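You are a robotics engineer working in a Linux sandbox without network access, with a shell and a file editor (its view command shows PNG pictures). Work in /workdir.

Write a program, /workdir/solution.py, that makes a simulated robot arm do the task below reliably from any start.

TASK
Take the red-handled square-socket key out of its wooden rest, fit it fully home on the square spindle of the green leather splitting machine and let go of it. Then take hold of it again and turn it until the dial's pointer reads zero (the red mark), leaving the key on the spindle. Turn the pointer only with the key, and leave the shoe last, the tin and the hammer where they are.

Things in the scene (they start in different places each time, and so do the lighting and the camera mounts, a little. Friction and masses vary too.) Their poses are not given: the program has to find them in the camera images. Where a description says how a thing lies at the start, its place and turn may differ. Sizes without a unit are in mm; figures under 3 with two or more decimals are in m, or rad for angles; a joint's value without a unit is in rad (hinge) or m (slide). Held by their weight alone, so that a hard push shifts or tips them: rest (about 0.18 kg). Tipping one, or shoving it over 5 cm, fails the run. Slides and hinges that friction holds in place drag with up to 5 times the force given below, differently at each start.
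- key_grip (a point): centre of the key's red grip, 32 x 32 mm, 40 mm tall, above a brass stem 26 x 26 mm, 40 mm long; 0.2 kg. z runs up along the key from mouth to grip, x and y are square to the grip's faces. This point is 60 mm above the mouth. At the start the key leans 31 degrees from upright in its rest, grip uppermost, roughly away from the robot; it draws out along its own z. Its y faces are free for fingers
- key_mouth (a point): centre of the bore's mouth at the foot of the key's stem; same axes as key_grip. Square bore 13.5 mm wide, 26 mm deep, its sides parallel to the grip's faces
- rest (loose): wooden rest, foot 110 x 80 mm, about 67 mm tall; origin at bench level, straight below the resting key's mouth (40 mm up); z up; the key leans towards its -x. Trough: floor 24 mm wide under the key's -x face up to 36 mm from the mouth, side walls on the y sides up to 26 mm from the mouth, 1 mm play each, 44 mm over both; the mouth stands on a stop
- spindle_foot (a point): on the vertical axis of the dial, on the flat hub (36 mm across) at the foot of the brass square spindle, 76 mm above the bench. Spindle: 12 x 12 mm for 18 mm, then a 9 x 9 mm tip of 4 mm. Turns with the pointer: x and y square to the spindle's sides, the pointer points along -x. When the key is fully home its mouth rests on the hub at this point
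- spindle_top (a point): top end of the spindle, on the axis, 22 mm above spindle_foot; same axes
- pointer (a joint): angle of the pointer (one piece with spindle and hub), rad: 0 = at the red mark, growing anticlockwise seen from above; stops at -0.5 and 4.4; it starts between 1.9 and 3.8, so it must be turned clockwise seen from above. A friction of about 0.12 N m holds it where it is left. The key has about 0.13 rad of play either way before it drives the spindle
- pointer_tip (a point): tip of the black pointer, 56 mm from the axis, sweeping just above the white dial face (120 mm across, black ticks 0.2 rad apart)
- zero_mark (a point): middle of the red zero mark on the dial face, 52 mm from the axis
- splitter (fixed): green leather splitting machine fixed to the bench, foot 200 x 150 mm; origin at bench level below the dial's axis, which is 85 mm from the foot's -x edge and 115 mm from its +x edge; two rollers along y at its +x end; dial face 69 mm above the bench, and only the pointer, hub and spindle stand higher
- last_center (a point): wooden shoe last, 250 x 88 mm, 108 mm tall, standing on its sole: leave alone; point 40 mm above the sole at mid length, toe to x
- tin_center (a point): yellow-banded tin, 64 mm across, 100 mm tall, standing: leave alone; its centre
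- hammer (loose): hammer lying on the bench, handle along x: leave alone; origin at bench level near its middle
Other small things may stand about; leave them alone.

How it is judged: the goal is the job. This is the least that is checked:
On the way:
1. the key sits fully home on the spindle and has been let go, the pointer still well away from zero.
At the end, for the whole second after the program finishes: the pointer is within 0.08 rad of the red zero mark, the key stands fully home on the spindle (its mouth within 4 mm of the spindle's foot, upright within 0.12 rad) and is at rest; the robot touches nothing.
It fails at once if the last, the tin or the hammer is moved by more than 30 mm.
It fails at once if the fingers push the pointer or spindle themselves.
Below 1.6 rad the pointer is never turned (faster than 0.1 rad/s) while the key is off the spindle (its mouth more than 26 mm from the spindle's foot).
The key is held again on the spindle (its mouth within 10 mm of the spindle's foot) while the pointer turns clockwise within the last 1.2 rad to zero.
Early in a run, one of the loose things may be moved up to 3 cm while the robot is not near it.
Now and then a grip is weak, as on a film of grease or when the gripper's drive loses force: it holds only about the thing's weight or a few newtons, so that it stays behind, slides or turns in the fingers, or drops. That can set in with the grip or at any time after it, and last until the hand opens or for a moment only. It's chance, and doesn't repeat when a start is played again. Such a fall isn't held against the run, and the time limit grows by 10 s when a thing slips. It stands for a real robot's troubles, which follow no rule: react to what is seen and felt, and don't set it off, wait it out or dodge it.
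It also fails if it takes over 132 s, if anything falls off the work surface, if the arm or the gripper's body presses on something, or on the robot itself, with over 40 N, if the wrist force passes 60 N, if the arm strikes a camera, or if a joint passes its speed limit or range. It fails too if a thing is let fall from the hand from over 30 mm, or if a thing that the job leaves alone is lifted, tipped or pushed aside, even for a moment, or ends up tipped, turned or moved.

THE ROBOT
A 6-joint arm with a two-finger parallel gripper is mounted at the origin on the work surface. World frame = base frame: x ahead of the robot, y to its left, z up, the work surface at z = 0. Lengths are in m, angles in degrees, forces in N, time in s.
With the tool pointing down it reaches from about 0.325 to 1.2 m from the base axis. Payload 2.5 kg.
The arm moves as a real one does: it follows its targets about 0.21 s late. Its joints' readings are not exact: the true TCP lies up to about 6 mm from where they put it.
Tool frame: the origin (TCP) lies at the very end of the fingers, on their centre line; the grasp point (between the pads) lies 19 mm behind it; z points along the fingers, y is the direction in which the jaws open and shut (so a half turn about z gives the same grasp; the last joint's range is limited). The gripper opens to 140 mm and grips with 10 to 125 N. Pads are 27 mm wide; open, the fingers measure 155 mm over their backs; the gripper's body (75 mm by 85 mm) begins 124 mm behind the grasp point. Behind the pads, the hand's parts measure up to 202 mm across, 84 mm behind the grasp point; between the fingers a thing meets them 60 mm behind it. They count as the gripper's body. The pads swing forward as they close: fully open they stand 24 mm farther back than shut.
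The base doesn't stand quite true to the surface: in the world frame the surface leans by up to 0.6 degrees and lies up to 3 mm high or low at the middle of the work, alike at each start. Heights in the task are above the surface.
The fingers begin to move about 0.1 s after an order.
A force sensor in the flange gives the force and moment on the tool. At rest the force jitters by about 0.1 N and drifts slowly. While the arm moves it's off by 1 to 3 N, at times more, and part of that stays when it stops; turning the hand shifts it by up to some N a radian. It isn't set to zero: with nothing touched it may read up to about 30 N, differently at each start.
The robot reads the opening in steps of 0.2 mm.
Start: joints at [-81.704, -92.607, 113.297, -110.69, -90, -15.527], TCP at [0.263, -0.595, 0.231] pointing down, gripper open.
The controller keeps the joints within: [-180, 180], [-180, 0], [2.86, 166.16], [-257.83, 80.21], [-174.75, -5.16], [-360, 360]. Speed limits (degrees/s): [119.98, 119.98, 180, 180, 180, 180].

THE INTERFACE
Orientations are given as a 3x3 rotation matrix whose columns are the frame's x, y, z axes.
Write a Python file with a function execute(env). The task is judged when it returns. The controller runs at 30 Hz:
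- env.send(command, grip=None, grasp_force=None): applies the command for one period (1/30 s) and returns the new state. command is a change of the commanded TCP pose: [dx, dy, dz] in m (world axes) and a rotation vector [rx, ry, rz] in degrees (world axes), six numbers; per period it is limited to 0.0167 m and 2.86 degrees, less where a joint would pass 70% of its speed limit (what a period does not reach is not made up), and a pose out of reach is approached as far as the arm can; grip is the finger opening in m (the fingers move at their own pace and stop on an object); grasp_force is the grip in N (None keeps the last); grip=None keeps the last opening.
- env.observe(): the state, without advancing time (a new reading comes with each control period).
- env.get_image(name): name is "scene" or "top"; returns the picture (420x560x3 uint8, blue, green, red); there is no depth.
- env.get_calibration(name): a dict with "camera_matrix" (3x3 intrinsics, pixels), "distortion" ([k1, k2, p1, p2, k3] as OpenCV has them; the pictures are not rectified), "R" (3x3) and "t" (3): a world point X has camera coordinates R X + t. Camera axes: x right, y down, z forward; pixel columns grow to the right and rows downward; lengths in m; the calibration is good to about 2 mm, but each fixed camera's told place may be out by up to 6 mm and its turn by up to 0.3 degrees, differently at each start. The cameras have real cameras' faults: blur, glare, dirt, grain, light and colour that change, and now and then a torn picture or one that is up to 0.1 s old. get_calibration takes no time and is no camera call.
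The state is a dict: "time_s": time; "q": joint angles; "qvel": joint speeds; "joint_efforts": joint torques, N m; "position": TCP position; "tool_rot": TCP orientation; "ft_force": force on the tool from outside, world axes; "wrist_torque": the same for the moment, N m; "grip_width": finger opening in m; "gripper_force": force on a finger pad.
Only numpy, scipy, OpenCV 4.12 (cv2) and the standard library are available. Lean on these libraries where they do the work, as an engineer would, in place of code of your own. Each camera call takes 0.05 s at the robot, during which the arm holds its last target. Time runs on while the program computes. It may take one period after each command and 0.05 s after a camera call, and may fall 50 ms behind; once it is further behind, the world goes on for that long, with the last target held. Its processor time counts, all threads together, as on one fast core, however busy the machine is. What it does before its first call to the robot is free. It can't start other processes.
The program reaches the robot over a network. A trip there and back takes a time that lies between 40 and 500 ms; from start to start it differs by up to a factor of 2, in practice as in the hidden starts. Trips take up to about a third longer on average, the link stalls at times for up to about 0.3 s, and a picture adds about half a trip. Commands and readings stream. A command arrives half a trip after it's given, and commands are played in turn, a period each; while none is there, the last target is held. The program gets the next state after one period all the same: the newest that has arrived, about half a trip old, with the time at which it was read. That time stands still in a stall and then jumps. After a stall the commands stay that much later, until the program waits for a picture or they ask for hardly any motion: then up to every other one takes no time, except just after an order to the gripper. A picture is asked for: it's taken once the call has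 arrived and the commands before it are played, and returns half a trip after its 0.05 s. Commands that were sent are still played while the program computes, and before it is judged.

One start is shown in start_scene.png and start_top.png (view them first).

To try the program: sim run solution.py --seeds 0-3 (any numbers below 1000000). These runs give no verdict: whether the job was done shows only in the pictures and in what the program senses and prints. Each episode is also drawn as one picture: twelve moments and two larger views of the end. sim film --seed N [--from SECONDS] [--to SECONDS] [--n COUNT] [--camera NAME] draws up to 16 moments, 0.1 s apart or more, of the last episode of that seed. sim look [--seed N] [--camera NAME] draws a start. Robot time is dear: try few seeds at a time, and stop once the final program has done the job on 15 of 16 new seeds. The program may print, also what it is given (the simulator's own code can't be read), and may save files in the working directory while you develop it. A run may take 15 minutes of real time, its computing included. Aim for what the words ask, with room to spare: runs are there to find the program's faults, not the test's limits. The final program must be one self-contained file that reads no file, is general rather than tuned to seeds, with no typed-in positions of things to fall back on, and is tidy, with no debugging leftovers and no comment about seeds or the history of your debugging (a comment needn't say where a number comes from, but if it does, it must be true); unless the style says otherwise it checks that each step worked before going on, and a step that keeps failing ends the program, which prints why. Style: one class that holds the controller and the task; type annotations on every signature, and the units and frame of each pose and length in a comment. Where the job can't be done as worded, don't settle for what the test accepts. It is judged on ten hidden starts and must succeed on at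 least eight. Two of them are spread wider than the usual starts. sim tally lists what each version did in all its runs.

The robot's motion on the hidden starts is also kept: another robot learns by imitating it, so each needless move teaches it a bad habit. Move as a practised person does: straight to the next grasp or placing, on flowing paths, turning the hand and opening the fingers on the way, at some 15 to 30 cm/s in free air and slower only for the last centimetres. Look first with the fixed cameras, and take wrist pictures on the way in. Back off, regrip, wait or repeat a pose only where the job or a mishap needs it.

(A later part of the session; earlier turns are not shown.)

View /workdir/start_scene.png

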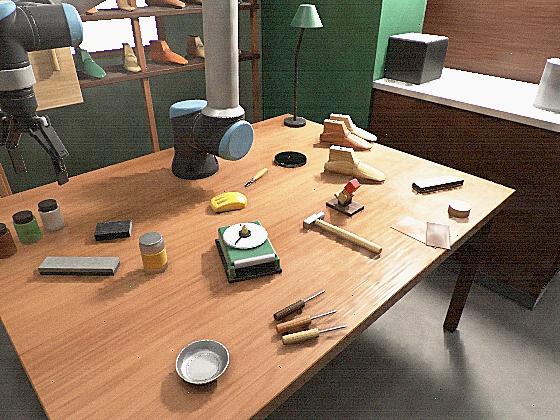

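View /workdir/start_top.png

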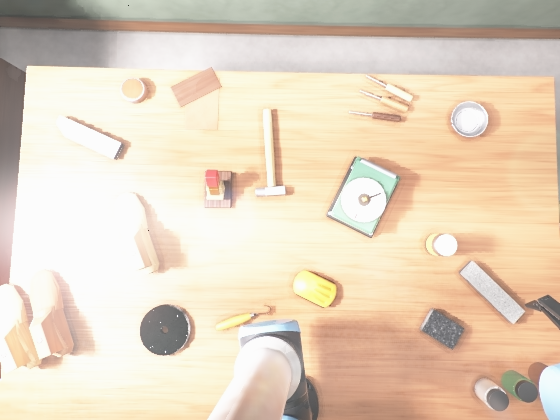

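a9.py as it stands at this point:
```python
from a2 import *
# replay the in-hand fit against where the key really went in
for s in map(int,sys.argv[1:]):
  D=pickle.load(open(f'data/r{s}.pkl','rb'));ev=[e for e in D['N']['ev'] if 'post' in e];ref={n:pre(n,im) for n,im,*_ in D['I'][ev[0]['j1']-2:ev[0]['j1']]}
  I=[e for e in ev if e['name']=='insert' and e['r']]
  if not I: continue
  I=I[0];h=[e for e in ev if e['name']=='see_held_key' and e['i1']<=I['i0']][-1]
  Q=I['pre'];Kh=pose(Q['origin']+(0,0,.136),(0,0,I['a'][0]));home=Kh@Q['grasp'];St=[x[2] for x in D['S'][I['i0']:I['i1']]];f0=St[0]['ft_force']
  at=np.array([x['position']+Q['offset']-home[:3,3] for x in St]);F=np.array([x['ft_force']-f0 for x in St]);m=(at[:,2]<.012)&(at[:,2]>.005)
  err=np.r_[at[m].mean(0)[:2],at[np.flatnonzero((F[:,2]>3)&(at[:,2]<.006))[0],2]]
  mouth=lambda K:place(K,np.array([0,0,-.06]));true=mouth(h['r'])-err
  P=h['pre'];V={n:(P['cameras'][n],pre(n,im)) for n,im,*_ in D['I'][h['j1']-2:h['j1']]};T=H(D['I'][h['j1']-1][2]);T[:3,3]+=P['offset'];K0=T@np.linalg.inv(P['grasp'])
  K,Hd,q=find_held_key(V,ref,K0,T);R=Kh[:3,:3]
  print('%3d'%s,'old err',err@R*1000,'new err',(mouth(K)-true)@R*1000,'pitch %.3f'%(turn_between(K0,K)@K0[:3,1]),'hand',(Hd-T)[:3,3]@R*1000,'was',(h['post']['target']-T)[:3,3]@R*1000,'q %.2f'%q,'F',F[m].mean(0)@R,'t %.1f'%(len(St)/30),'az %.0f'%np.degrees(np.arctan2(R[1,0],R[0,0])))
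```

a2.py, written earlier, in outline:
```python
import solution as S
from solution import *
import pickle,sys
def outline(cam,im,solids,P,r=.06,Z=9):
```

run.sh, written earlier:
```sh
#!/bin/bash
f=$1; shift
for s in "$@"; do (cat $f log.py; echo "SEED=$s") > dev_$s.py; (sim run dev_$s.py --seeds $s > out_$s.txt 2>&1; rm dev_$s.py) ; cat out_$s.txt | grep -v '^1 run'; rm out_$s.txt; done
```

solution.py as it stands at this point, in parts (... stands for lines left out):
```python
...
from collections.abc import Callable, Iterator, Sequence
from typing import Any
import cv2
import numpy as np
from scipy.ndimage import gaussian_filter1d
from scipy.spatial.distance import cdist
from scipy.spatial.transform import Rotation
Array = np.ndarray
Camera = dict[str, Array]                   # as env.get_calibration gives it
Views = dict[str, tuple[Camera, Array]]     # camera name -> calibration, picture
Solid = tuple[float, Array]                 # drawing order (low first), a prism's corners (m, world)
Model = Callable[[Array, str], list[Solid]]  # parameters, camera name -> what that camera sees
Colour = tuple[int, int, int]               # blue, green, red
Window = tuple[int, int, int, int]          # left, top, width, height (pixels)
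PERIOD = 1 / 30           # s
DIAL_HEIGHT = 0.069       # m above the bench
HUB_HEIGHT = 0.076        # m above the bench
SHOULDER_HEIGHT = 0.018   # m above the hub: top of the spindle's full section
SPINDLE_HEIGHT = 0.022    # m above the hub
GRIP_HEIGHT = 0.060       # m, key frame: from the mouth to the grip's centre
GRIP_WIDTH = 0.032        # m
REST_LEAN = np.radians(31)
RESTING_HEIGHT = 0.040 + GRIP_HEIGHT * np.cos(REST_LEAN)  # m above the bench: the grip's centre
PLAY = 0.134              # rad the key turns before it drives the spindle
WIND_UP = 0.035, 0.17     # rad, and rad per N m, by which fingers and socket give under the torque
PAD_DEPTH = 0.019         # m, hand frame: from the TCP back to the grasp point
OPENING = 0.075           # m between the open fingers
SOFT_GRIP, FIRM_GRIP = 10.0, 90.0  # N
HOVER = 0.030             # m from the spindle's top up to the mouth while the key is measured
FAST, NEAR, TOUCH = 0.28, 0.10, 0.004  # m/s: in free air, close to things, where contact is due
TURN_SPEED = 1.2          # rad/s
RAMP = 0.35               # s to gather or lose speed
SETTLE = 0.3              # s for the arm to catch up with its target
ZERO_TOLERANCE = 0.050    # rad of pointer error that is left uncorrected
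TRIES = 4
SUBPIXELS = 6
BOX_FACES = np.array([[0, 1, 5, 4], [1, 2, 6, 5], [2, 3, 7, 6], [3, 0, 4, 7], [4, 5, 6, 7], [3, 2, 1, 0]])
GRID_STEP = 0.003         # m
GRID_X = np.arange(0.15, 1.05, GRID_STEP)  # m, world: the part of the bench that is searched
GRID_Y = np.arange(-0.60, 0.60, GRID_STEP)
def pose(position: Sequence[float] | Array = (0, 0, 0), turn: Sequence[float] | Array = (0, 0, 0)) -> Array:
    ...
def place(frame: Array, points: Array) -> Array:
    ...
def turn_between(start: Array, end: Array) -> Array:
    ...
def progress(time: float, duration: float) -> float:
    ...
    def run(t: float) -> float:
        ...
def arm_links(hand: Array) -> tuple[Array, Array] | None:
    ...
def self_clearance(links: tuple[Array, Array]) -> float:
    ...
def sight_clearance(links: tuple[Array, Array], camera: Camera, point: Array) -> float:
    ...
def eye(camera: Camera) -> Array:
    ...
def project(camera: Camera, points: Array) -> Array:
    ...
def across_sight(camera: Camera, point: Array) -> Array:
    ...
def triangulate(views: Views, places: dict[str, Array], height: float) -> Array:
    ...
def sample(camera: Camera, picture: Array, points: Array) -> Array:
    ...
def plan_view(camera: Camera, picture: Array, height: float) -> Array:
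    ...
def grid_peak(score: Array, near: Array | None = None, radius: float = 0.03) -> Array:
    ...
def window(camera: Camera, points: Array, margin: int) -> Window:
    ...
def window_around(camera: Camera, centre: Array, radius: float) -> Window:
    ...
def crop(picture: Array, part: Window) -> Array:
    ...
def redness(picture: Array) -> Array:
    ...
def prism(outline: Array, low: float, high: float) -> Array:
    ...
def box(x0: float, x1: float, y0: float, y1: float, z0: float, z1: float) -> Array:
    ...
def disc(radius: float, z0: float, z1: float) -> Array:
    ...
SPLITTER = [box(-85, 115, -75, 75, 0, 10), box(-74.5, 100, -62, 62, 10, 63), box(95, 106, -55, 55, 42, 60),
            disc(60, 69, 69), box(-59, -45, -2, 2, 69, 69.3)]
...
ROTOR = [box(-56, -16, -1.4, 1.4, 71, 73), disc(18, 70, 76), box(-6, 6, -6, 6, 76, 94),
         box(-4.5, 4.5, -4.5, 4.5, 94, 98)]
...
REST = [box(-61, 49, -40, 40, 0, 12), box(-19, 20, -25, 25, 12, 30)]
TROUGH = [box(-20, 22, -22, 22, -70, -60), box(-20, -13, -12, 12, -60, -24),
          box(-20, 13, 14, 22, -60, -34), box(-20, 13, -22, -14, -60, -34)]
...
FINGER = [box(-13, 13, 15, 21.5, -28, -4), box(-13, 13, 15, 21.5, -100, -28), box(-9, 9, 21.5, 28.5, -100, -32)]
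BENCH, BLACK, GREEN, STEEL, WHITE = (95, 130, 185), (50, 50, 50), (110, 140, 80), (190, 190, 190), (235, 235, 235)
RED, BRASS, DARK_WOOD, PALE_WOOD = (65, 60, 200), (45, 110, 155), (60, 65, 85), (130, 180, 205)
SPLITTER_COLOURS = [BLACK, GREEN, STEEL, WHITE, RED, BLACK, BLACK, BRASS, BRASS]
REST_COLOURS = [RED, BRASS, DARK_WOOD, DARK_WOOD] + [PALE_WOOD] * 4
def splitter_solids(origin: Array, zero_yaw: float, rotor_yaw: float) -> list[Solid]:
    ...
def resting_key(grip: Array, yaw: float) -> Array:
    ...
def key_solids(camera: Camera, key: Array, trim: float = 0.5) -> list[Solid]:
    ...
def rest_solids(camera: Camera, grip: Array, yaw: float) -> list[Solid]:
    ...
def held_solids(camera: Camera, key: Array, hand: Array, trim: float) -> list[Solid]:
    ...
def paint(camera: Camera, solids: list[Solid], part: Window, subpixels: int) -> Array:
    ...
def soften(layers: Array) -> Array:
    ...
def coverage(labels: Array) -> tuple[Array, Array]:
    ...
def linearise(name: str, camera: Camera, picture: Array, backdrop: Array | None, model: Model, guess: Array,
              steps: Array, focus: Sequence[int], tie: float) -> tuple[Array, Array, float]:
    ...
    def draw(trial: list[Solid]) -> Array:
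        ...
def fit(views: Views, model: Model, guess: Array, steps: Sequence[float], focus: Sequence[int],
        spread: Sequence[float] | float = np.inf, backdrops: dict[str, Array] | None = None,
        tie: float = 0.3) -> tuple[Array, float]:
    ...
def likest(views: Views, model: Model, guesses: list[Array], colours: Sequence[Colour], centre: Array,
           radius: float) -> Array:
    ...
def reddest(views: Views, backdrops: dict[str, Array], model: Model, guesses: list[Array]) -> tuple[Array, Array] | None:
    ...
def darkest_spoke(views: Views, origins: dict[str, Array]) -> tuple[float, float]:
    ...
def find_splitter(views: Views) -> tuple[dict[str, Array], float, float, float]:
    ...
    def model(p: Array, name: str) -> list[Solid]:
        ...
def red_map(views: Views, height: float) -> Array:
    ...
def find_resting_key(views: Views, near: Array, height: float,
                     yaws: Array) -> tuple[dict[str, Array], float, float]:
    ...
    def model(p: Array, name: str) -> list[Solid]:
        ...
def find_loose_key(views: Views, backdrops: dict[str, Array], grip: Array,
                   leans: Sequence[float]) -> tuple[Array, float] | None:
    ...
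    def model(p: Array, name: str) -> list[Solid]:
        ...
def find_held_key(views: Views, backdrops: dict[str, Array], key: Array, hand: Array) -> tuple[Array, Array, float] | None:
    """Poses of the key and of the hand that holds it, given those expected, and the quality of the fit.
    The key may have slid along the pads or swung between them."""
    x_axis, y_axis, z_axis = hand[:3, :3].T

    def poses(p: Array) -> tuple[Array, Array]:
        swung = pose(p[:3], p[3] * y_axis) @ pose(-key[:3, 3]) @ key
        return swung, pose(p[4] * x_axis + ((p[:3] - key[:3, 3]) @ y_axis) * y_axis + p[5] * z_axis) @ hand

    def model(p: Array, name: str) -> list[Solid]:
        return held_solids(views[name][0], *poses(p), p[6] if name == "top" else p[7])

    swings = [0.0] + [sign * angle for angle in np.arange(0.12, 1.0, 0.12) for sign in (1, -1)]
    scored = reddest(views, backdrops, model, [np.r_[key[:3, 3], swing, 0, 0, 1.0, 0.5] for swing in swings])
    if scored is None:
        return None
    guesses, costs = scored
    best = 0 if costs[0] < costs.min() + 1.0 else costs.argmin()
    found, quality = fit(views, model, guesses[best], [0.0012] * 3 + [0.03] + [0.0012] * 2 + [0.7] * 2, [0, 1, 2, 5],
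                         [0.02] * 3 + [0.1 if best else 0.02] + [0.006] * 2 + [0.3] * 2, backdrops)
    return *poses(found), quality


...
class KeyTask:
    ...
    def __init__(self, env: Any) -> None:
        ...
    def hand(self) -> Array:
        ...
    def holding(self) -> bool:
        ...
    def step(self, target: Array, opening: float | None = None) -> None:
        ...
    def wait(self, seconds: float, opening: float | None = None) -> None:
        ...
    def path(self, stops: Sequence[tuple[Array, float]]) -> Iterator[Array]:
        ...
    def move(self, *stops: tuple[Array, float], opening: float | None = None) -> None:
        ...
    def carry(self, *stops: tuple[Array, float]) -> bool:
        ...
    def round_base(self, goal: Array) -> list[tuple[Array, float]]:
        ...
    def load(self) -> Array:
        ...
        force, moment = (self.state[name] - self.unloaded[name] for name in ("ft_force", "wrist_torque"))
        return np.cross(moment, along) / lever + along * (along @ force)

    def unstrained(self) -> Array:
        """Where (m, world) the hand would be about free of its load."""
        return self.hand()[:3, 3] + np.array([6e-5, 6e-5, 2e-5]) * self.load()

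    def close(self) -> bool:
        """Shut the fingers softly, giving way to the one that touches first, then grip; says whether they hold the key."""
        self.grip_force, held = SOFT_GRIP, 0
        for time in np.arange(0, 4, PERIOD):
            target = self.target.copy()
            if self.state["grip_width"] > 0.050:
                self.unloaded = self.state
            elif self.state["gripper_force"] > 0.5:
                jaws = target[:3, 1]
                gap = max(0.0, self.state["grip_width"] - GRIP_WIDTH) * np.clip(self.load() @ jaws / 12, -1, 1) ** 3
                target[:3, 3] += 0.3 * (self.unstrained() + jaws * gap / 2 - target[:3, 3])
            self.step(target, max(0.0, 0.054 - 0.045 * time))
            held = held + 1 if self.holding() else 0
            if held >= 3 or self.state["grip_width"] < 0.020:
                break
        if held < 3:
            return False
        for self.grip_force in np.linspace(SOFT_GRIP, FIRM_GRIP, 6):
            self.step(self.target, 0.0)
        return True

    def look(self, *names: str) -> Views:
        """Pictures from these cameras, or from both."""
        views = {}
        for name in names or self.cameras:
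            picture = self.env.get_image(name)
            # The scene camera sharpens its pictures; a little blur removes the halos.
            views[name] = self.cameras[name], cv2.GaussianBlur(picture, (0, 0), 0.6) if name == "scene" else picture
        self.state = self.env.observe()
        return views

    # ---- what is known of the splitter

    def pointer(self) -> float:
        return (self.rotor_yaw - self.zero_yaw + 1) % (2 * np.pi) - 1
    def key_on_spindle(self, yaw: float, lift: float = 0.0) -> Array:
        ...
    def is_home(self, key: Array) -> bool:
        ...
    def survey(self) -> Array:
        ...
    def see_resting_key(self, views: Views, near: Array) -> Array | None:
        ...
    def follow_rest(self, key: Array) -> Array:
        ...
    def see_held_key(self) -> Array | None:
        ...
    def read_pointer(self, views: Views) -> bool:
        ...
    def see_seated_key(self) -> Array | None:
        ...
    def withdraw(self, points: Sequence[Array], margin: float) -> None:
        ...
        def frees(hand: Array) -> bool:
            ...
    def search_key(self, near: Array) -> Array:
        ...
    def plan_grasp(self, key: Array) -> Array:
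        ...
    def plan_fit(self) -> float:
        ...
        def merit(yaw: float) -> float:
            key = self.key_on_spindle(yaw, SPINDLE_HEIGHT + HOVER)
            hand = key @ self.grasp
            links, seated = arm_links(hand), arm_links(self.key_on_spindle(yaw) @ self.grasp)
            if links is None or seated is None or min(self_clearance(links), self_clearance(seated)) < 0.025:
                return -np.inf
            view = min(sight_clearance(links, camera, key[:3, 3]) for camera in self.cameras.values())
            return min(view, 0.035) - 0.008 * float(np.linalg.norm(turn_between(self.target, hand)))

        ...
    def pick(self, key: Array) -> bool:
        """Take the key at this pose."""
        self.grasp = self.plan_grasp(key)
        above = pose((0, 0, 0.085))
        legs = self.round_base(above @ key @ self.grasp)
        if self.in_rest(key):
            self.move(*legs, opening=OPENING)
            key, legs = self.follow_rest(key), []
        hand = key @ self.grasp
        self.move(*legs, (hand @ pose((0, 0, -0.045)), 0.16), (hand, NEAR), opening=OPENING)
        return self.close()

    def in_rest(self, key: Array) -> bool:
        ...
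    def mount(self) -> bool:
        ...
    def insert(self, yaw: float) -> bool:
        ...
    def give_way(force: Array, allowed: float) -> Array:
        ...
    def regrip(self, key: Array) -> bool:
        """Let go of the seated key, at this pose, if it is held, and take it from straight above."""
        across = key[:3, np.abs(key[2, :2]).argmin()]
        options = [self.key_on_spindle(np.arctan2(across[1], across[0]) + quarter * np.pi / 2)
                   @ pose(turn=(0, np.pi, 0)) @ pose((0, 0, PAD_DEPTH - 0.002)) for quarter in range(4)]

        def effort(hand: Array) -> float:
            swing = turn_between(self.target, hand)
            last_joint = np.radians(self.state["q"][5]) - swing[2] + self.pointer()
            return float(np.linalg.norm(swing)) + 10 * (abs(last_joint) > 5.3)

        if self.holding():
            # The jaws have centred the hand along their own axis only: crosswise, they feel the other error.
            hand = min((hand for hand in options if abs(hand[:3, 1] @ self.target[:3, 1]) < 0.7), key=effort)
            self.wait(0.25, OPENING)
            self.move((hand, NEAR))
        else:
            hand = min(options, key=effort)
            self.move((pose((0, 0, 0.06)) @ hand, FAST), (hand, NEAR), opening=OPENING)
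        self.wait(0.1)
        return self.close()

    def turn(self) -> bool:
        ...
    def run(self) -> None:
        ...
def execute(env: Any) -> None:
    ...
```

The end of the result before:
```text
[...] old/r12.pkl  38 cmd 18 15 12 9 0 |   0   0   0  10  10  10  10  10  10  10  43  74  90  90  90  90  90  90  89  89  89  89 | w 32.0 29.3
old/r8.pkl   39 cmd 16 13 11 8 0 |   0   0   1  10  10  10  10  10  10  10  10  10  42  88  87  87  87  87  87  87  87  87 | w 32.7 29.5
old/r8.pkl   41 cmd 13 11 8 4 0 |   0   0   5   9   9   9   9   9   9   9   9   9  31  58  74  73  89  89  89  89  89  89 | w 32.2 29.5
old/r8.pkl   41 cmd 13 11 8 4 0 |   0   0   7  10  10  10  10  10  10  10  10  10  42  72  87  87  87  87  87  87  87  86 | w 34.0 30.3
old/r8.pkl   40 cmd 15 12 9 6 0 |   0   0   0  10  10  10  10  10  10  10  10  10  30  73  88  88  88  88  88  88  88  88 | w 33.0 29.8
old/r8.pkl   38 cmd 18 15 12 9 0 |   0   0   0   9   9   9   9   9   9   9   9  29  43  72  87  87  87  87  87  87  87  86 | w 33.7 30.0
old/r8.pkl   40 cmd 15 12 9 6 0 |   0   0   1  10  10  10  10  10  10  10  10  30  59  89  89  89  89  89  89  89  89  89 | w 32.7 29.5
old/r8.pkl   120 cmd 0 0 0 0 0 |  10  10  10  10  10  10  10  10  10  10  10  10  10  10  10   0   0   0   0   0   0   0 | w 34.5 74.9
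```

```bash
cd /workdir; python3 - <<'E'
s=open('solution.py').read()
def rep(a,b):
    global s
    assert a in s,a
    s=s.replace(a,b)
def cut(a,b,new):
    global s
    i=s.index(a);j=s.index(b,i);s=s[:i]+new+s[j:]
cut("    def close(self)","    def look(",'''    def close(self) -> bool:
        """Shut the fingers firmly; says whether they hold the key."""
        self.grip_force = FIRM_GRIP
        for _ in range(round(1.5 / PERIOD)):
            self.step(self.target, 0.0)
            if self.holding() or self.state["grip_width"] < 0.020:
                break
        return self.holding()

    def centre_jaws(self) -> None:
        """Shut the fingers softly on a key that cannot move, giving way to the finger that touches first."""
        self.grip_force = SOFT_GRIP
        for time in np.arange(0, 3, PERIOD):
            target, width = self.target.copy(), self.state["grip_width"]
            if width > 0.050:
                self.unloaded = self.state
            elif self.state["gripper_force"] > 0.5:
                jaws = target[:3, 1]
                push = self.load() @ jaws
                if abs(push) < 5 and width < GRIP_WIDTH + (0.002 if time < 2 else 0.010):
                    break
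                gap = max(0.0, width - GRIP_WIDTH) * np.clip(push / 12, -1, 1) ** 3
                target[:3, 3] += 0.3 * (self.unstrained() + jaws * gap / 2 - target[:3, 3])
            elif width < 0.020:
                break
            self.step(target, max(0.0, 0.054 - 0.045 * time))
        for self.grip_force in np.linspace(SOFT_GRIP, FIRM_GRIP, 5):
            self.step(self.target, 0.0)

''')
rep("""        self.wait(0.1)
        return self.close()""","""        self.wait(0.1)
        self.centre_jaws()
        return self.close()""")
rep("""(hand, NEAR), opening=OPENING)
        return self.close()""","""(hand, NEAR), opening=OPENING)
        self.wait(0.1)
        return self.close()""")
rep("""            return min(view, 0.035) - 0.008 * float(np.linalg.norm(turn_between(self.target, hand)))""",
"""            sight = (key[:3, 3] - eye(self.cameras["scene"]))[:2]
            side_on = abs(hand[:2, 1] @ sight) / np.linalg.norm(sight)  # a swing between the pads shows from the side
            return min(view, 0.03) + 0.012 * side_on - 0.006 * float(np.linalg.norm(turn_between(self.target, hand)))""")
rep("swung = pose(p[:3], p[3] * y_axis)","swung = pose(p[:3], p[3] * y_axis + p[8] * key[:3, :3] @ np.cross(key[:3, :3].T @ y_axis, (0, 0, 1)))")
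rep("swing, 0, 0, 1.0, 0.5]","swing, 0, 0, 1.0, 0.5, 0]")
rep("+ [0.7] * 2, [0, 1, 2, 5]","+ [0.7] * 2 + [0.03], [0, 1, 2, 5]")
rep("+ [0.3] * 2, backdrops","+ [0.3] * 2 + [0.006], backdrops")
open('solution.py','w').write(s)
E
python3 a9.py 8 12 3 11 22 2 1 0; cp data/r*.pkl old/; ./run.sh solution.py 8 12 4 5 6 7; python3 a2.py 8 12 4 5 6 7; python3 a9.py 8 12 4 5 6 7
```

```text
  8 old err [-3.3  1.9  0.8] new err [-2.8  1.5  0.8] pitch -0.020 hand [-2.1 -3.1 -3.5] was [-1.9 -3.2 -3.9] q 0.98 F [ 1.3 -4.7  1.5] t 14.9 az 138
 12 old err [ 1.6 -3.6 -1.3] new err [ 1.1 -3.1 -1.1] pitch -0.057 hand [-1.2 -0.4 -2.3] was [-1.0 -0.5 -2.2] q 0.96 F [-0.1  2.9  1.6] t 13.9 az -173
  3 old err [ 1.5 -0.9 -1.8] new err [ 1.2 -0.6 -1.7] pitch -0.052 hand [-2.6  4.5 -0.6] was [-2.5  4.6 -0.4] q 0.95 F [ 0.1  0.1  0.6] t 11.1 az 175
 11 old err [ 0.0 -0.0  1.3] new err [-0.1  0.0  1.3] pitch -0.071 hand [ 3.9  3.0  1.7] was [ 4.5  3.0  2.4] q 0.93 F [-0.7 -0.7 -0.4] t 6.7 az 124
 22 old err [ 0.6 -1.3  1.3] new err [ 0.4 -1.0  1.3] pitch -0.066 hand [ 1.6  0.9 -0.4] was [ 1.7  0.8 -0.4] q 0.94 F [ 0.6 -0.4 -0.0] t 8.9 az -137
  2 old err [-1.4  0.5  0.4] new err [-1.3  0.4  0.3] pitch 0.002 hand [-6.7 -2.2  1.9] was [-6.7 -2.3  2.0] q 0.95 F [ 0.2  0.0  0.6] t 7.8 az 155
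  1 old err [-0.1 -0.1  1.6] new err [-4.3  0.6  2.6] pitch 0.000 hand [ 6.4 -0.7 -1.0] was [ 9.7 -0.8  1.7] q 0.93 F [ 0.3 -1.2  0.9] t 7.2 az 143
  0 old err [ 0.0 -0.0  2.8] new err [-0.7  0.2  1.9] pitch -0.055 hand [ 2.9 -6.2  1.2] was [ 6.8 -6.4  5.5] q 0.97 F [-0.7 -0.0 -0.5] t 7.2 az 94
seed 8: ran (33.67 s, 1.11 s of it while the program computed)
  peaks (forces smoothed over 0.04 s; joint_speed as a share of its limit): {'wrist_N': 31.95, 'joint_speed': 0.42}
  printed:
    Done: the key is home and the pointer reads 0.037 rad.
seed 8 drawn, picture: /workdir/pics/film_25_8.png
seed 12: ran (34.45 s, 1.44 s of it while the program computed)
  peaks (forces smoothed over 0.04 s; joint_speed as a share of its limit): {'wrist_N': 30.36, 'joint_speed': 0.43}
  printed:
    Done: the key is home and the pointer reads 0.031 rad.
seed 12 drawn, picture: /workdir/pics/film_26_12.png
seed 4: ran (30.52 s, 1.21 s of it while the program computed)
  peaks (forces smoothed over 0.04 s; joint_speed as a share of its limit): {'wrist_N': 11.65, 'joint_speed': 0.4}
  printed:
    Done: the key is home and the pointer reads 0.029 rad.
seed 4 drawn, picture: /workdir/pics/film_27_4.png
seed 5: ran (33.12 s, 1.09 s of it while the program computed)
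  peaks (forces smoothed over 0.04 s; joint_speed as a share of its limit): {'wrist_N': 22.6, 'joint_speed': 0.51}
  printed:
    Done: the key is home and the pointer reads 0.034 rad.
seed 5 drawn, picture: /workdir/pics/film_28_5.png
seed 6: ran (30.32 s, 1.29 s of it while the program computed)
  peaks (forces smoothed over 0.04 s; joint_speed as a share of its limit): {'wrist_N': 25.4, 'joint_speed': 0.43}
  printed:
    Done: the key is home and the pointer reads -0.043 rad.
seed 6 drawn, picture: /workdir/pics/film_29_6.png
seed 7: ran (33.44 s, 1.5 s of it while the program computed)
  peaks (forces smoothed over 0.04 s; joint_speed as a share of its limit): {'wrist_N': 27.68, 'joint_speed': 0.49}
  printed:
    Done: the key is home and the pointer reads 0.005 rad.
seed 7 drawn, picture: /workdir/pics/film_30_7.png
seed 8 origin [574.5 171.6  -0.9]
 held: offset [ 3.4  1.1 -3.7] grasp d [-0.2  0.2  1.5] pitch 0.019 npic 2 lean az 138
 insert True 11.6s first contact 18.6 hub 1.1 side(key xy) [-2.3  0.5] F [ 0.4 -0.3  0.0] hand side x +1
 turn: tool-frame circle -1.7 2.3 centre err [-3.3  4.1]
seed 12 origin [ 585.1 -264.5   -1.5]
 held: offset [-0.1  0.5 -0.7] grasp d [-5.9 -0.1  2.5] pitch 0.054 npic 2 lean az -173
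 insert True 11.6s first contact 16.6 hub -1.1 side(key xy) [ 1.5 -3.2] F [ 0.1  0.7  0.2] hand side x +1
 turn: tool-frame circle -0.5 -0.8 centre err [ 0.1  0.3]
seed 4 origin [ 545.8  108.7    1.3]
 held: offset [-0.3 -0.8  2.7] grasp d [ 2.9 -0.1  3.9] pitch 0.041 npic 2 lean az 173
 insert True 9.0s first contact 18.6 hub 0.9 side(key xy) [-0.4  1.1] F [-1.1 -0.8 -0.1] hand side x +1
 turn: tool-frame circle 0.1 -0.6 centre err [ 0.0 -0.1]
seed 5 origin [ 493.9 -198.6   -0.1]
 held: offset [-3.5 -1.9 -0.4] grasp d [-2.9 -0.1  2.9] pitch 0.085 npic 2 lean az -172
 insert True 11.0s first contact 20.5 hub -0.8 side(key xy) [ 1.5 -2.3] F [ 0.5  0.2 -0.2] hand side x +1
 turn: tool-frame circle 0.6 -0.7 centre err [ 0.2 -0.2]
seed 6 origin [ 506.6  252.2    0.7]
 held: offset [ 2.4 -0.7  0.7] grasp d [-3.5 -0.0  3.1] pitch 0.044 npic 2 lean az -144
 insert True 8.2s first contact 19.6 hub 1.9 side(key xy) [-0.2  1.1] F [-0.5  0.1 -0.2] hand side x +1
 turn: tool-frame circle 0.5 -0.7 centre err [ 0.2  0.2]
seed 7 origin [550.7 -48.4   1.4]
 held: offset [ 2.4  0.1  0.1] grasp d [-4.6 -0.1  4.7] pitch 0.074 npic 2 lean az -143
 insert True 10.1s first contact 16.7 hub -0.9 side(key xy) [-0.2 -1.3] F [ 0.5 -1.0  0.5] hand side x +1
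 turn: tool-frame circle 1.2 0.1 centre err [ 0.6  0.1]
  8 old err [-2.3  0.5  1.1] new err [-2.3  0.5  1.1] pitch -0.019 hand [-1.8 -3.1 -3.7] was [-1.8 -3.1 -3.7] q 0.97 F [ 0.3 -0.5 -0.0] t 11.6 az 138
 12 old err [ 1.5 -3.2 -1.1] new err [ 1.5 -3.2 -1.1] pitch -0.054 hand [ 0.0 -0.5 -0.7] was [ 0.0 -0.5 -0.7] q 0.96 F [ 0.1  0.6  0.3] t 11.6 az -173
  4 old err [-0.4  1.1  0.9] new err [-0.4  1.1  0.9] pitch -0.041 hand [ 0.2  0.8  2.7] was [ 0.2  0.8  2.7] q 0.98 F [-1.1 -0.8 -0.0] t 9.0 az 173
  5 old err [ 1.5 -2.3 -0.8] new err [ 1.5 -2.3 -0.8] pitch -0.085 hand [ 3.7  1.4 -0.4] was [ 3.7  1.4 -0.4] q 0.91 F [ 0.5  0.2 -0.2] t 11.0 az -172
  6 old err [-0.2  1.1  1.9] new err [-0.2  1.1  1.9] pitch -0.044 hand [-1.6  2.0  0.7] was [-1.6  2.0  0.7] q 0.95 F [-0.5  0.1 -0.1] t 8.2 az -144
  7 old err [-0.2 -1.3 -0.9] new err [-0.2 -1.3 -0.9] pitch -0.074 hand [-2.0  1.4  0.1] was [-2.0  1.4  0.1] q 0.96 F [ 0.4 -1.0  0.4] t 10.1 az -143
```

```bash
cd /workdir; cat > b2.py <<'E'
from a2 import *
import os
def cases(files):
 for f in files:
  D=pickle.load(open(f,'rb'));ev=[e for e in D['N'].get('ev',[]) if 'post' in e]
  I=[e for e in ev if e['name']=='insert']
  if not I or not I[0]['r']: continue
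  ref={n:pre(n,im) for n,im,*_ in D['I'][ev[0]['j1']-2:ev[0]['j1']]}
  I=I[0];h=[e for e in ev if e['name']=='see_held_key' and e['i1']<=I['i0']][-1]
  Q=I['pre'];Kh=pose(Q['origin']+(0,0,.136),(0,0,I['a'][0]));home=Kh@Q['grasp'];St=[x[2] for x in D['S'][I['i0']:I['i1']]];f0=St[0]['ft_force']
  at=np.array([x['position']+Q['offset']-home[:3,3] for x in St]);F=np.array([x['ft_force']-f0 for x in St]);m=(at[:,2]<.012)&(at[:,2]>.005)
  err=np.r_[at[m].mean(0)[:2]+F[m].mean(0)[:2]*1e-4,at[np.flatnonzero((F[:,2]>3)&(at[:,2]<.006))[0],2]]
  true=place(h['r'],np.array([0,0,-.06]))-err
  P=h['pre'];V={n:(P['cameras'][n],pre(n,im)) for n,im,*_ in D['I'][h['j1']-2:h['j1']]};T=H(D['I'][h['j1']-1][2]);T[:3,3]+=P['offset'];K0=T@np.linalg.inv(P['grasp'])
  yield dict(f=f,V=V,ref=ref,T=T,K0=K0,true=true,R=Kh[:3,:3],K=h['r'],hand=h['post']['target'],P=P,err=err,ev=ev,D=D)
if __name__=='__main__':
 o=[]
 for c in cases([f'data/r{s}.pkl' for s in(12,5,22,7,4,6,8,2)]):
  V=c['V'];K=c['K'];row=[]
  for n in V:
    cam,im=V[n];w=window_around(cam,K[:3,3]-(0,0,.01 if n=='top' else .02),.04 if n=='top' else .055);Z=14
    z=cv2.resize(crop(im,w).astype('uint8'),None,fx=Z,fy=Z,interpolation=cv2.INTER_CUBIC);L=paint(cam,held_solids(cam,K,c['hand'],0),w,Z);z[(L!=np.roll(L,1,0))|(L!=np.roll(L,1,1))]=(255,255,0)
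    u=((project(cam,c['true']+np.array([[0,0,0],K[:3,2]*.08]))-w[:2]+.5)*Z).astype(int);u2=((project(cam,place(K,np.array([[0,0,-.06],[0,0,.02]])))-w[:2]+.5)*Z).astype(int)
    for p in u:cv2.circle(z,tuple(p),3,(0,255,0),-1)
    for p in u2:cv2.circle(z,tuple(p),3,(255,0,0),-1)
    o.append(cv2.resize(z,(450,450)))
  print(c['f'],c['err']*1000,c['P']['origin']*1000,turn_between(c['K0'],K)@c['R']*1000)
 cv2.imwrite('z.png',np.vstack([np.hstack(o[i:i+4]) for i in range(0,len(o),4)]))
E
python3 b2.py
```

View /workdir/z.png

```text
data/r12.pkl [-1.9  2.9 -1.1] [ 585.1 -264.5   -1.5] [  7.3 -53.7   0.0]
data/r5.pkl [-1.9  2.0 -0.8] [ 493.9 -198.6   -0.1] [  7.4 -85.3   0.0]
data/r22.pkl [-1.4  0.5  1.3] [ 575.9 -146.7    0.2] [  0.0 -69.4   0.0]
data/r7.pkl [-0.8  1.2 -0.9] [550.7 -48.4   1.4] [  6.9 -73.6   0.0]
data/r4.pkl [ 0.3 -1.1  0.9] [ 545.8  108.7    1.3] [  5.0 -41.0   0.0]
data/r6.pkl [ 0.9 -0.7  1.9] [ 506.6  252.2    0.7] [  1.1 -44.2   0.0]
data/r8.pkl [ 1.4 -1.9  1.1] [574.5 171.6  -0.9] [-11.8 -18.8  -0.0]
data/r2.pkl [ 1.0 -1.0  0.4] [ 595.9  192.2    1.3] [-0.0  1.5  0.0]
```

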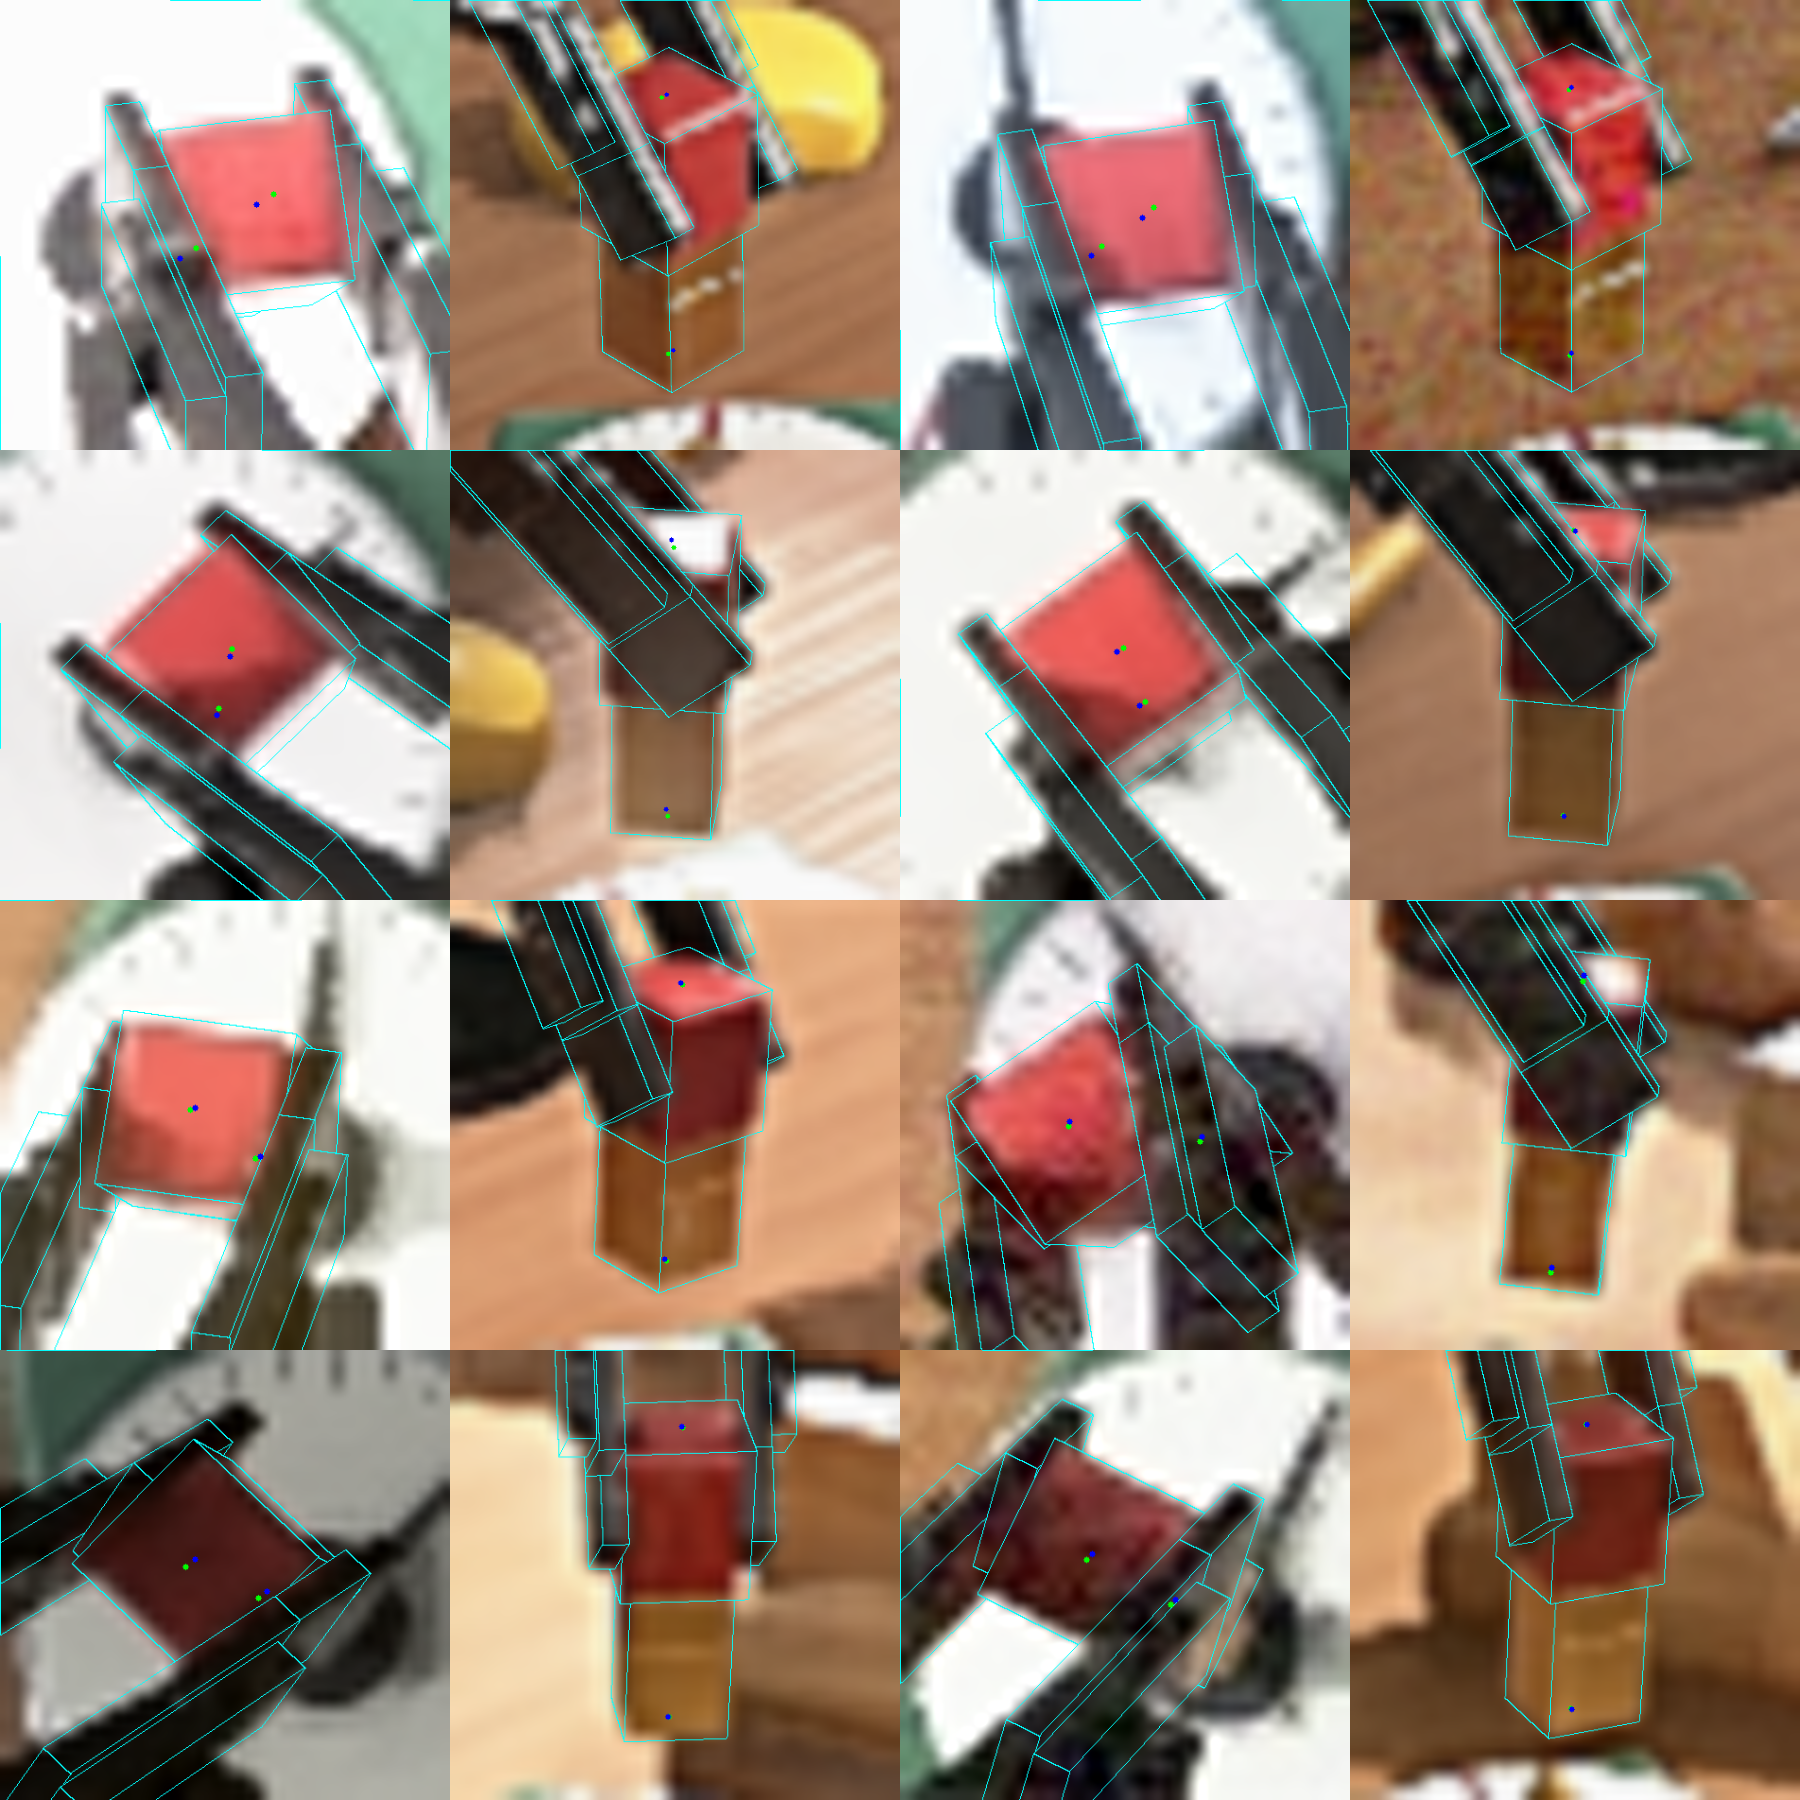

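```bash
cd /workdir; cat > b3.py <<'E'
import sys,types,pickle,glob,os,time,hashlib
from b2 import *
if not os.path.exists('cases.pkl') or sys.argv[1]=='new':
    C=[];seen=set()
    for c in cases(sorted(glob.glob('data/r*.pkl'))+sorted(glob.glob('old*/r*.pkl'))):
        k=tuple(c['true'].round(6))
        if k not in seen: seen.add(k);c.pop('D');c.pop('ev');C.append(c)
    pickle.dump(C,open('cases.pkl','wb'));print(len(C));sys.exit()
C=pickle.load(open('cases.pkl','rb'));src=open('solution.py').read();cv2.setNumThreads(1)
for a in sys.argv[1:]:
    if '=>' in a:
        x,y=a.split('=>');assert x in src,x;src=src.replace(x,y)
M=types.ModuleType('m');exec(src,M.__dict__);E=[];P=[];t=time.time()
for c in C:
    K,Hd,q=M.find_held_key(c['V'],c['ref'],c['K0'],c['T']);E.append((place(K,np.array([0,0,-.06]))-c['true'])@c['R']*1000);P.append(turn_between(c['K0'],K)@c['R'])
    if '-v' in sys.argv:print(c['f'].ljust(13),E[-1],P[-1]*1000,'%.2f'%q,'az %.0f'%np.degrees(np.arctan2(c['R'][1,0],c['R'][0,0])),c['P']['origin'][:2]*1000)
E=np.array(E);m=abs(E[:,:2]).max(1)
print(sys.argv[1:],'\n    mean',E.mean(0),'rms',np.sqrt((E**2).mean(0)),'max-norm mean %.2f'%m.mean(),'<1.3:',(m<1.3).sum(),'>2.6:',(m>2.6).sum(),'/',len(m),'pitch %.3f+-%.3f'%(np.median(np.array(P)[:,1]),np.std(np.array(P)[:,1])),'%.2fs'%((time.time()-t)/len(C)))
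E
export OMP_NUM_THREADS=1; python3 b3.py new
IT='range(14)=>range(50)'; TH='max() < 0.1:=>max() < 0.02:'
python3 b3.py -v > o0 & python3 b3.py "$IT" "$TH" > o1 & python3 b3.py 'np.median(misfit) + 12=>np.median(misfit) + 150' > o2 & python3 b3.py 'tie: float = 0.3=>tie: float = 2' > o3 & wait; cat o0 o1 o2 o3
python3 b3.py 'np.median(misfit) + 12=>np.median(misfit) + 600' > o0 & python3 b3.py 'name: str) -> list[Solid]:
        return held_solids(views[name][0], *poses(p), p[6]=>name: str) -> list[Solid]:
        return held_solids(views[name][0], *poses(p), 0 * p[6]' > o1 & python3 b3.py '[0.3] * 2 + [0.006]=>[1.0] * 2 + [0.006]' > o2 &  python3 b3.py '[0.3] * 2 + [0.006]=>[0.3] * 2 + [0.03]' > o3 & wait;  cat o0 o1 o2 o3
```

```text
14
data/r0.pkl   [-0.8  0.2  1.9] [ -1.8 -54.8  -0.0] 0.97 az 94 [ 447.6  206.9]
data/r1.pkl   [-4.2  0.5  2.6] [ 10.8   0.1   0.0] 0.93 az 143 [ 538.2 -114.2]
data/r11.pkl  [-0.2 -0.1  1.3] [  0.7 -71.4  -0.0] 0.93 az 124 [ 390.0  265.4]
data/r12.pkl  [ 1.5 -3.1 -1.1] [  7.3 -53.7   0.0] 0.96 az -173 [ 585.1 -264.5]
data/r2.pkl   [-1.3  0.4  0.3] [-1.2  1.9 -0.0] 0.95 az 155 [ 595.9  192.2]
data/r22.pkl  [ 0.5 -1.1  1.3] [  3.7 -66.1   0.0] 0.94 az -137 [ 575.9 -146.7]
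data/r3.pkl   [ 1.2 -0.6 -1.7] [  4.6 -51.9   0.0] 0.95 az 175 [537.4 -81.2]
data/r4.pkl   [-0.5  1.0  0.9] [  5.0 -41.0   0.0] 0.98 az 173 [ 545.8  108.7]
data/r5.pkl   [ 1.6 -2.2 -0.8] [  7.4 -85.3   0.0] 0.91 az -172 [ 493.9 -198.6]
data/r6.pkl   [-0.3  1.1  1.9] [  1.1 -44.2   0.0] 0.95 az -144 [ 506.6  252.2]
data/r7.pkl   [-0.1 -1.4 -0.9] [  6.9 -73.6   0.0] 0.96 az -143 [550.7 -48.4]
data/r8.pkl   [-2.3  0.5  1.1] [-11.8 -18.8  -0.0] 0.97 az 138 [ 574.5  171.6]
old/r12.pkl   [ 1.1 -2.8 -1.1] [  7.2 -57.0   0.0] 0.96 az -173 [ 585.1 -264.5]
old/r8.pkl    [-2.7  1.0  0.8] [-10.3 -20.2  -0.0] 0.98 az 138 [ 574.5  171.6]
['-v'] 
    mean [-0.5 -0.5  0.5] rms [ 1.7  1.5  1.4] max-norm mean 1.83 <1.3: 6 >2.6: 4 / 14 pitch -0.053+-0.026 0.39s
['range(14)=>range(50)', 'max() < 0.1:=>max() < 0.02:'] 
    mean [-0.4 -0.5  0.5] rms [ 1.8  1.5  1.4] max-norm mean 1.82 <1.3: 7 >2.6: 4 / 14 pitch -0.052+-0.027 1.64s
['np.median(misfit) + 12=>np.median(misfit) + 150'] 
    mean [-0.4 -0.5  0.5] rms [ 1.7  1.5  1.4] max-norm mean 1.82 <1.3: 7 >2.6: 4 / 14 pitch -0.052+-0.026 0.44s
['tie: float = 0.3=>tie: float = 2'] 
    mean [-0.4 -0.4  0.4] rms [ 1.2  1.3  1.2] max-norm mean 1.42 <1.3: 8 >2.6: 2 / 14 pitch -0.050+-0.022 0.45s
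['np.median(misfit) + 12=>np.median(misfit) + 600'] 
    mean [-0.7 -0.6  0.6] rms [ 1.7  1.6  1.5] max-norm mean 1.91 <1.3: 7 >2.6: 5 / 14 pitch -0.045+-0.026 0.44s
['name: str) -> list[Solid]:\n        return held_solids(views[name][0], *poses(p), p[6]=>name: str) -> list[Solid]:\n        return held_solids(views[name][0], *poses(p), 0 * p[6]'] 
    mean [ 0.6 -0.3  0.2] rms [ 1.2  1.8  1.3] max-norm mean 1.60 <1.3: 6 >2.6: 4 / 14 pitch -0.055+-0.030 0.41s
['[0.3] * 2 + [0.006]=>[1.0] * 2 + [0.006]'] 
    mean [-0.2 -0.5  0.9] rms [ 1.5  1.5  2.8] max-norm mean 1.68 <1.3: 5 >2.6: 3 / 14 pitch -0.050+-0.026 0.42s
['[0.3] * 2 + [0.006]=>[0.3] * 2 + [0.03]'] 
    mean [-0.9  0.3  0.8] rms [ 1.7  0.9  1.5] max-norm mean 1.41 <1.3: 9 >2.6: 2 / 14 pitch -0.038+-0.025 0.52s
```

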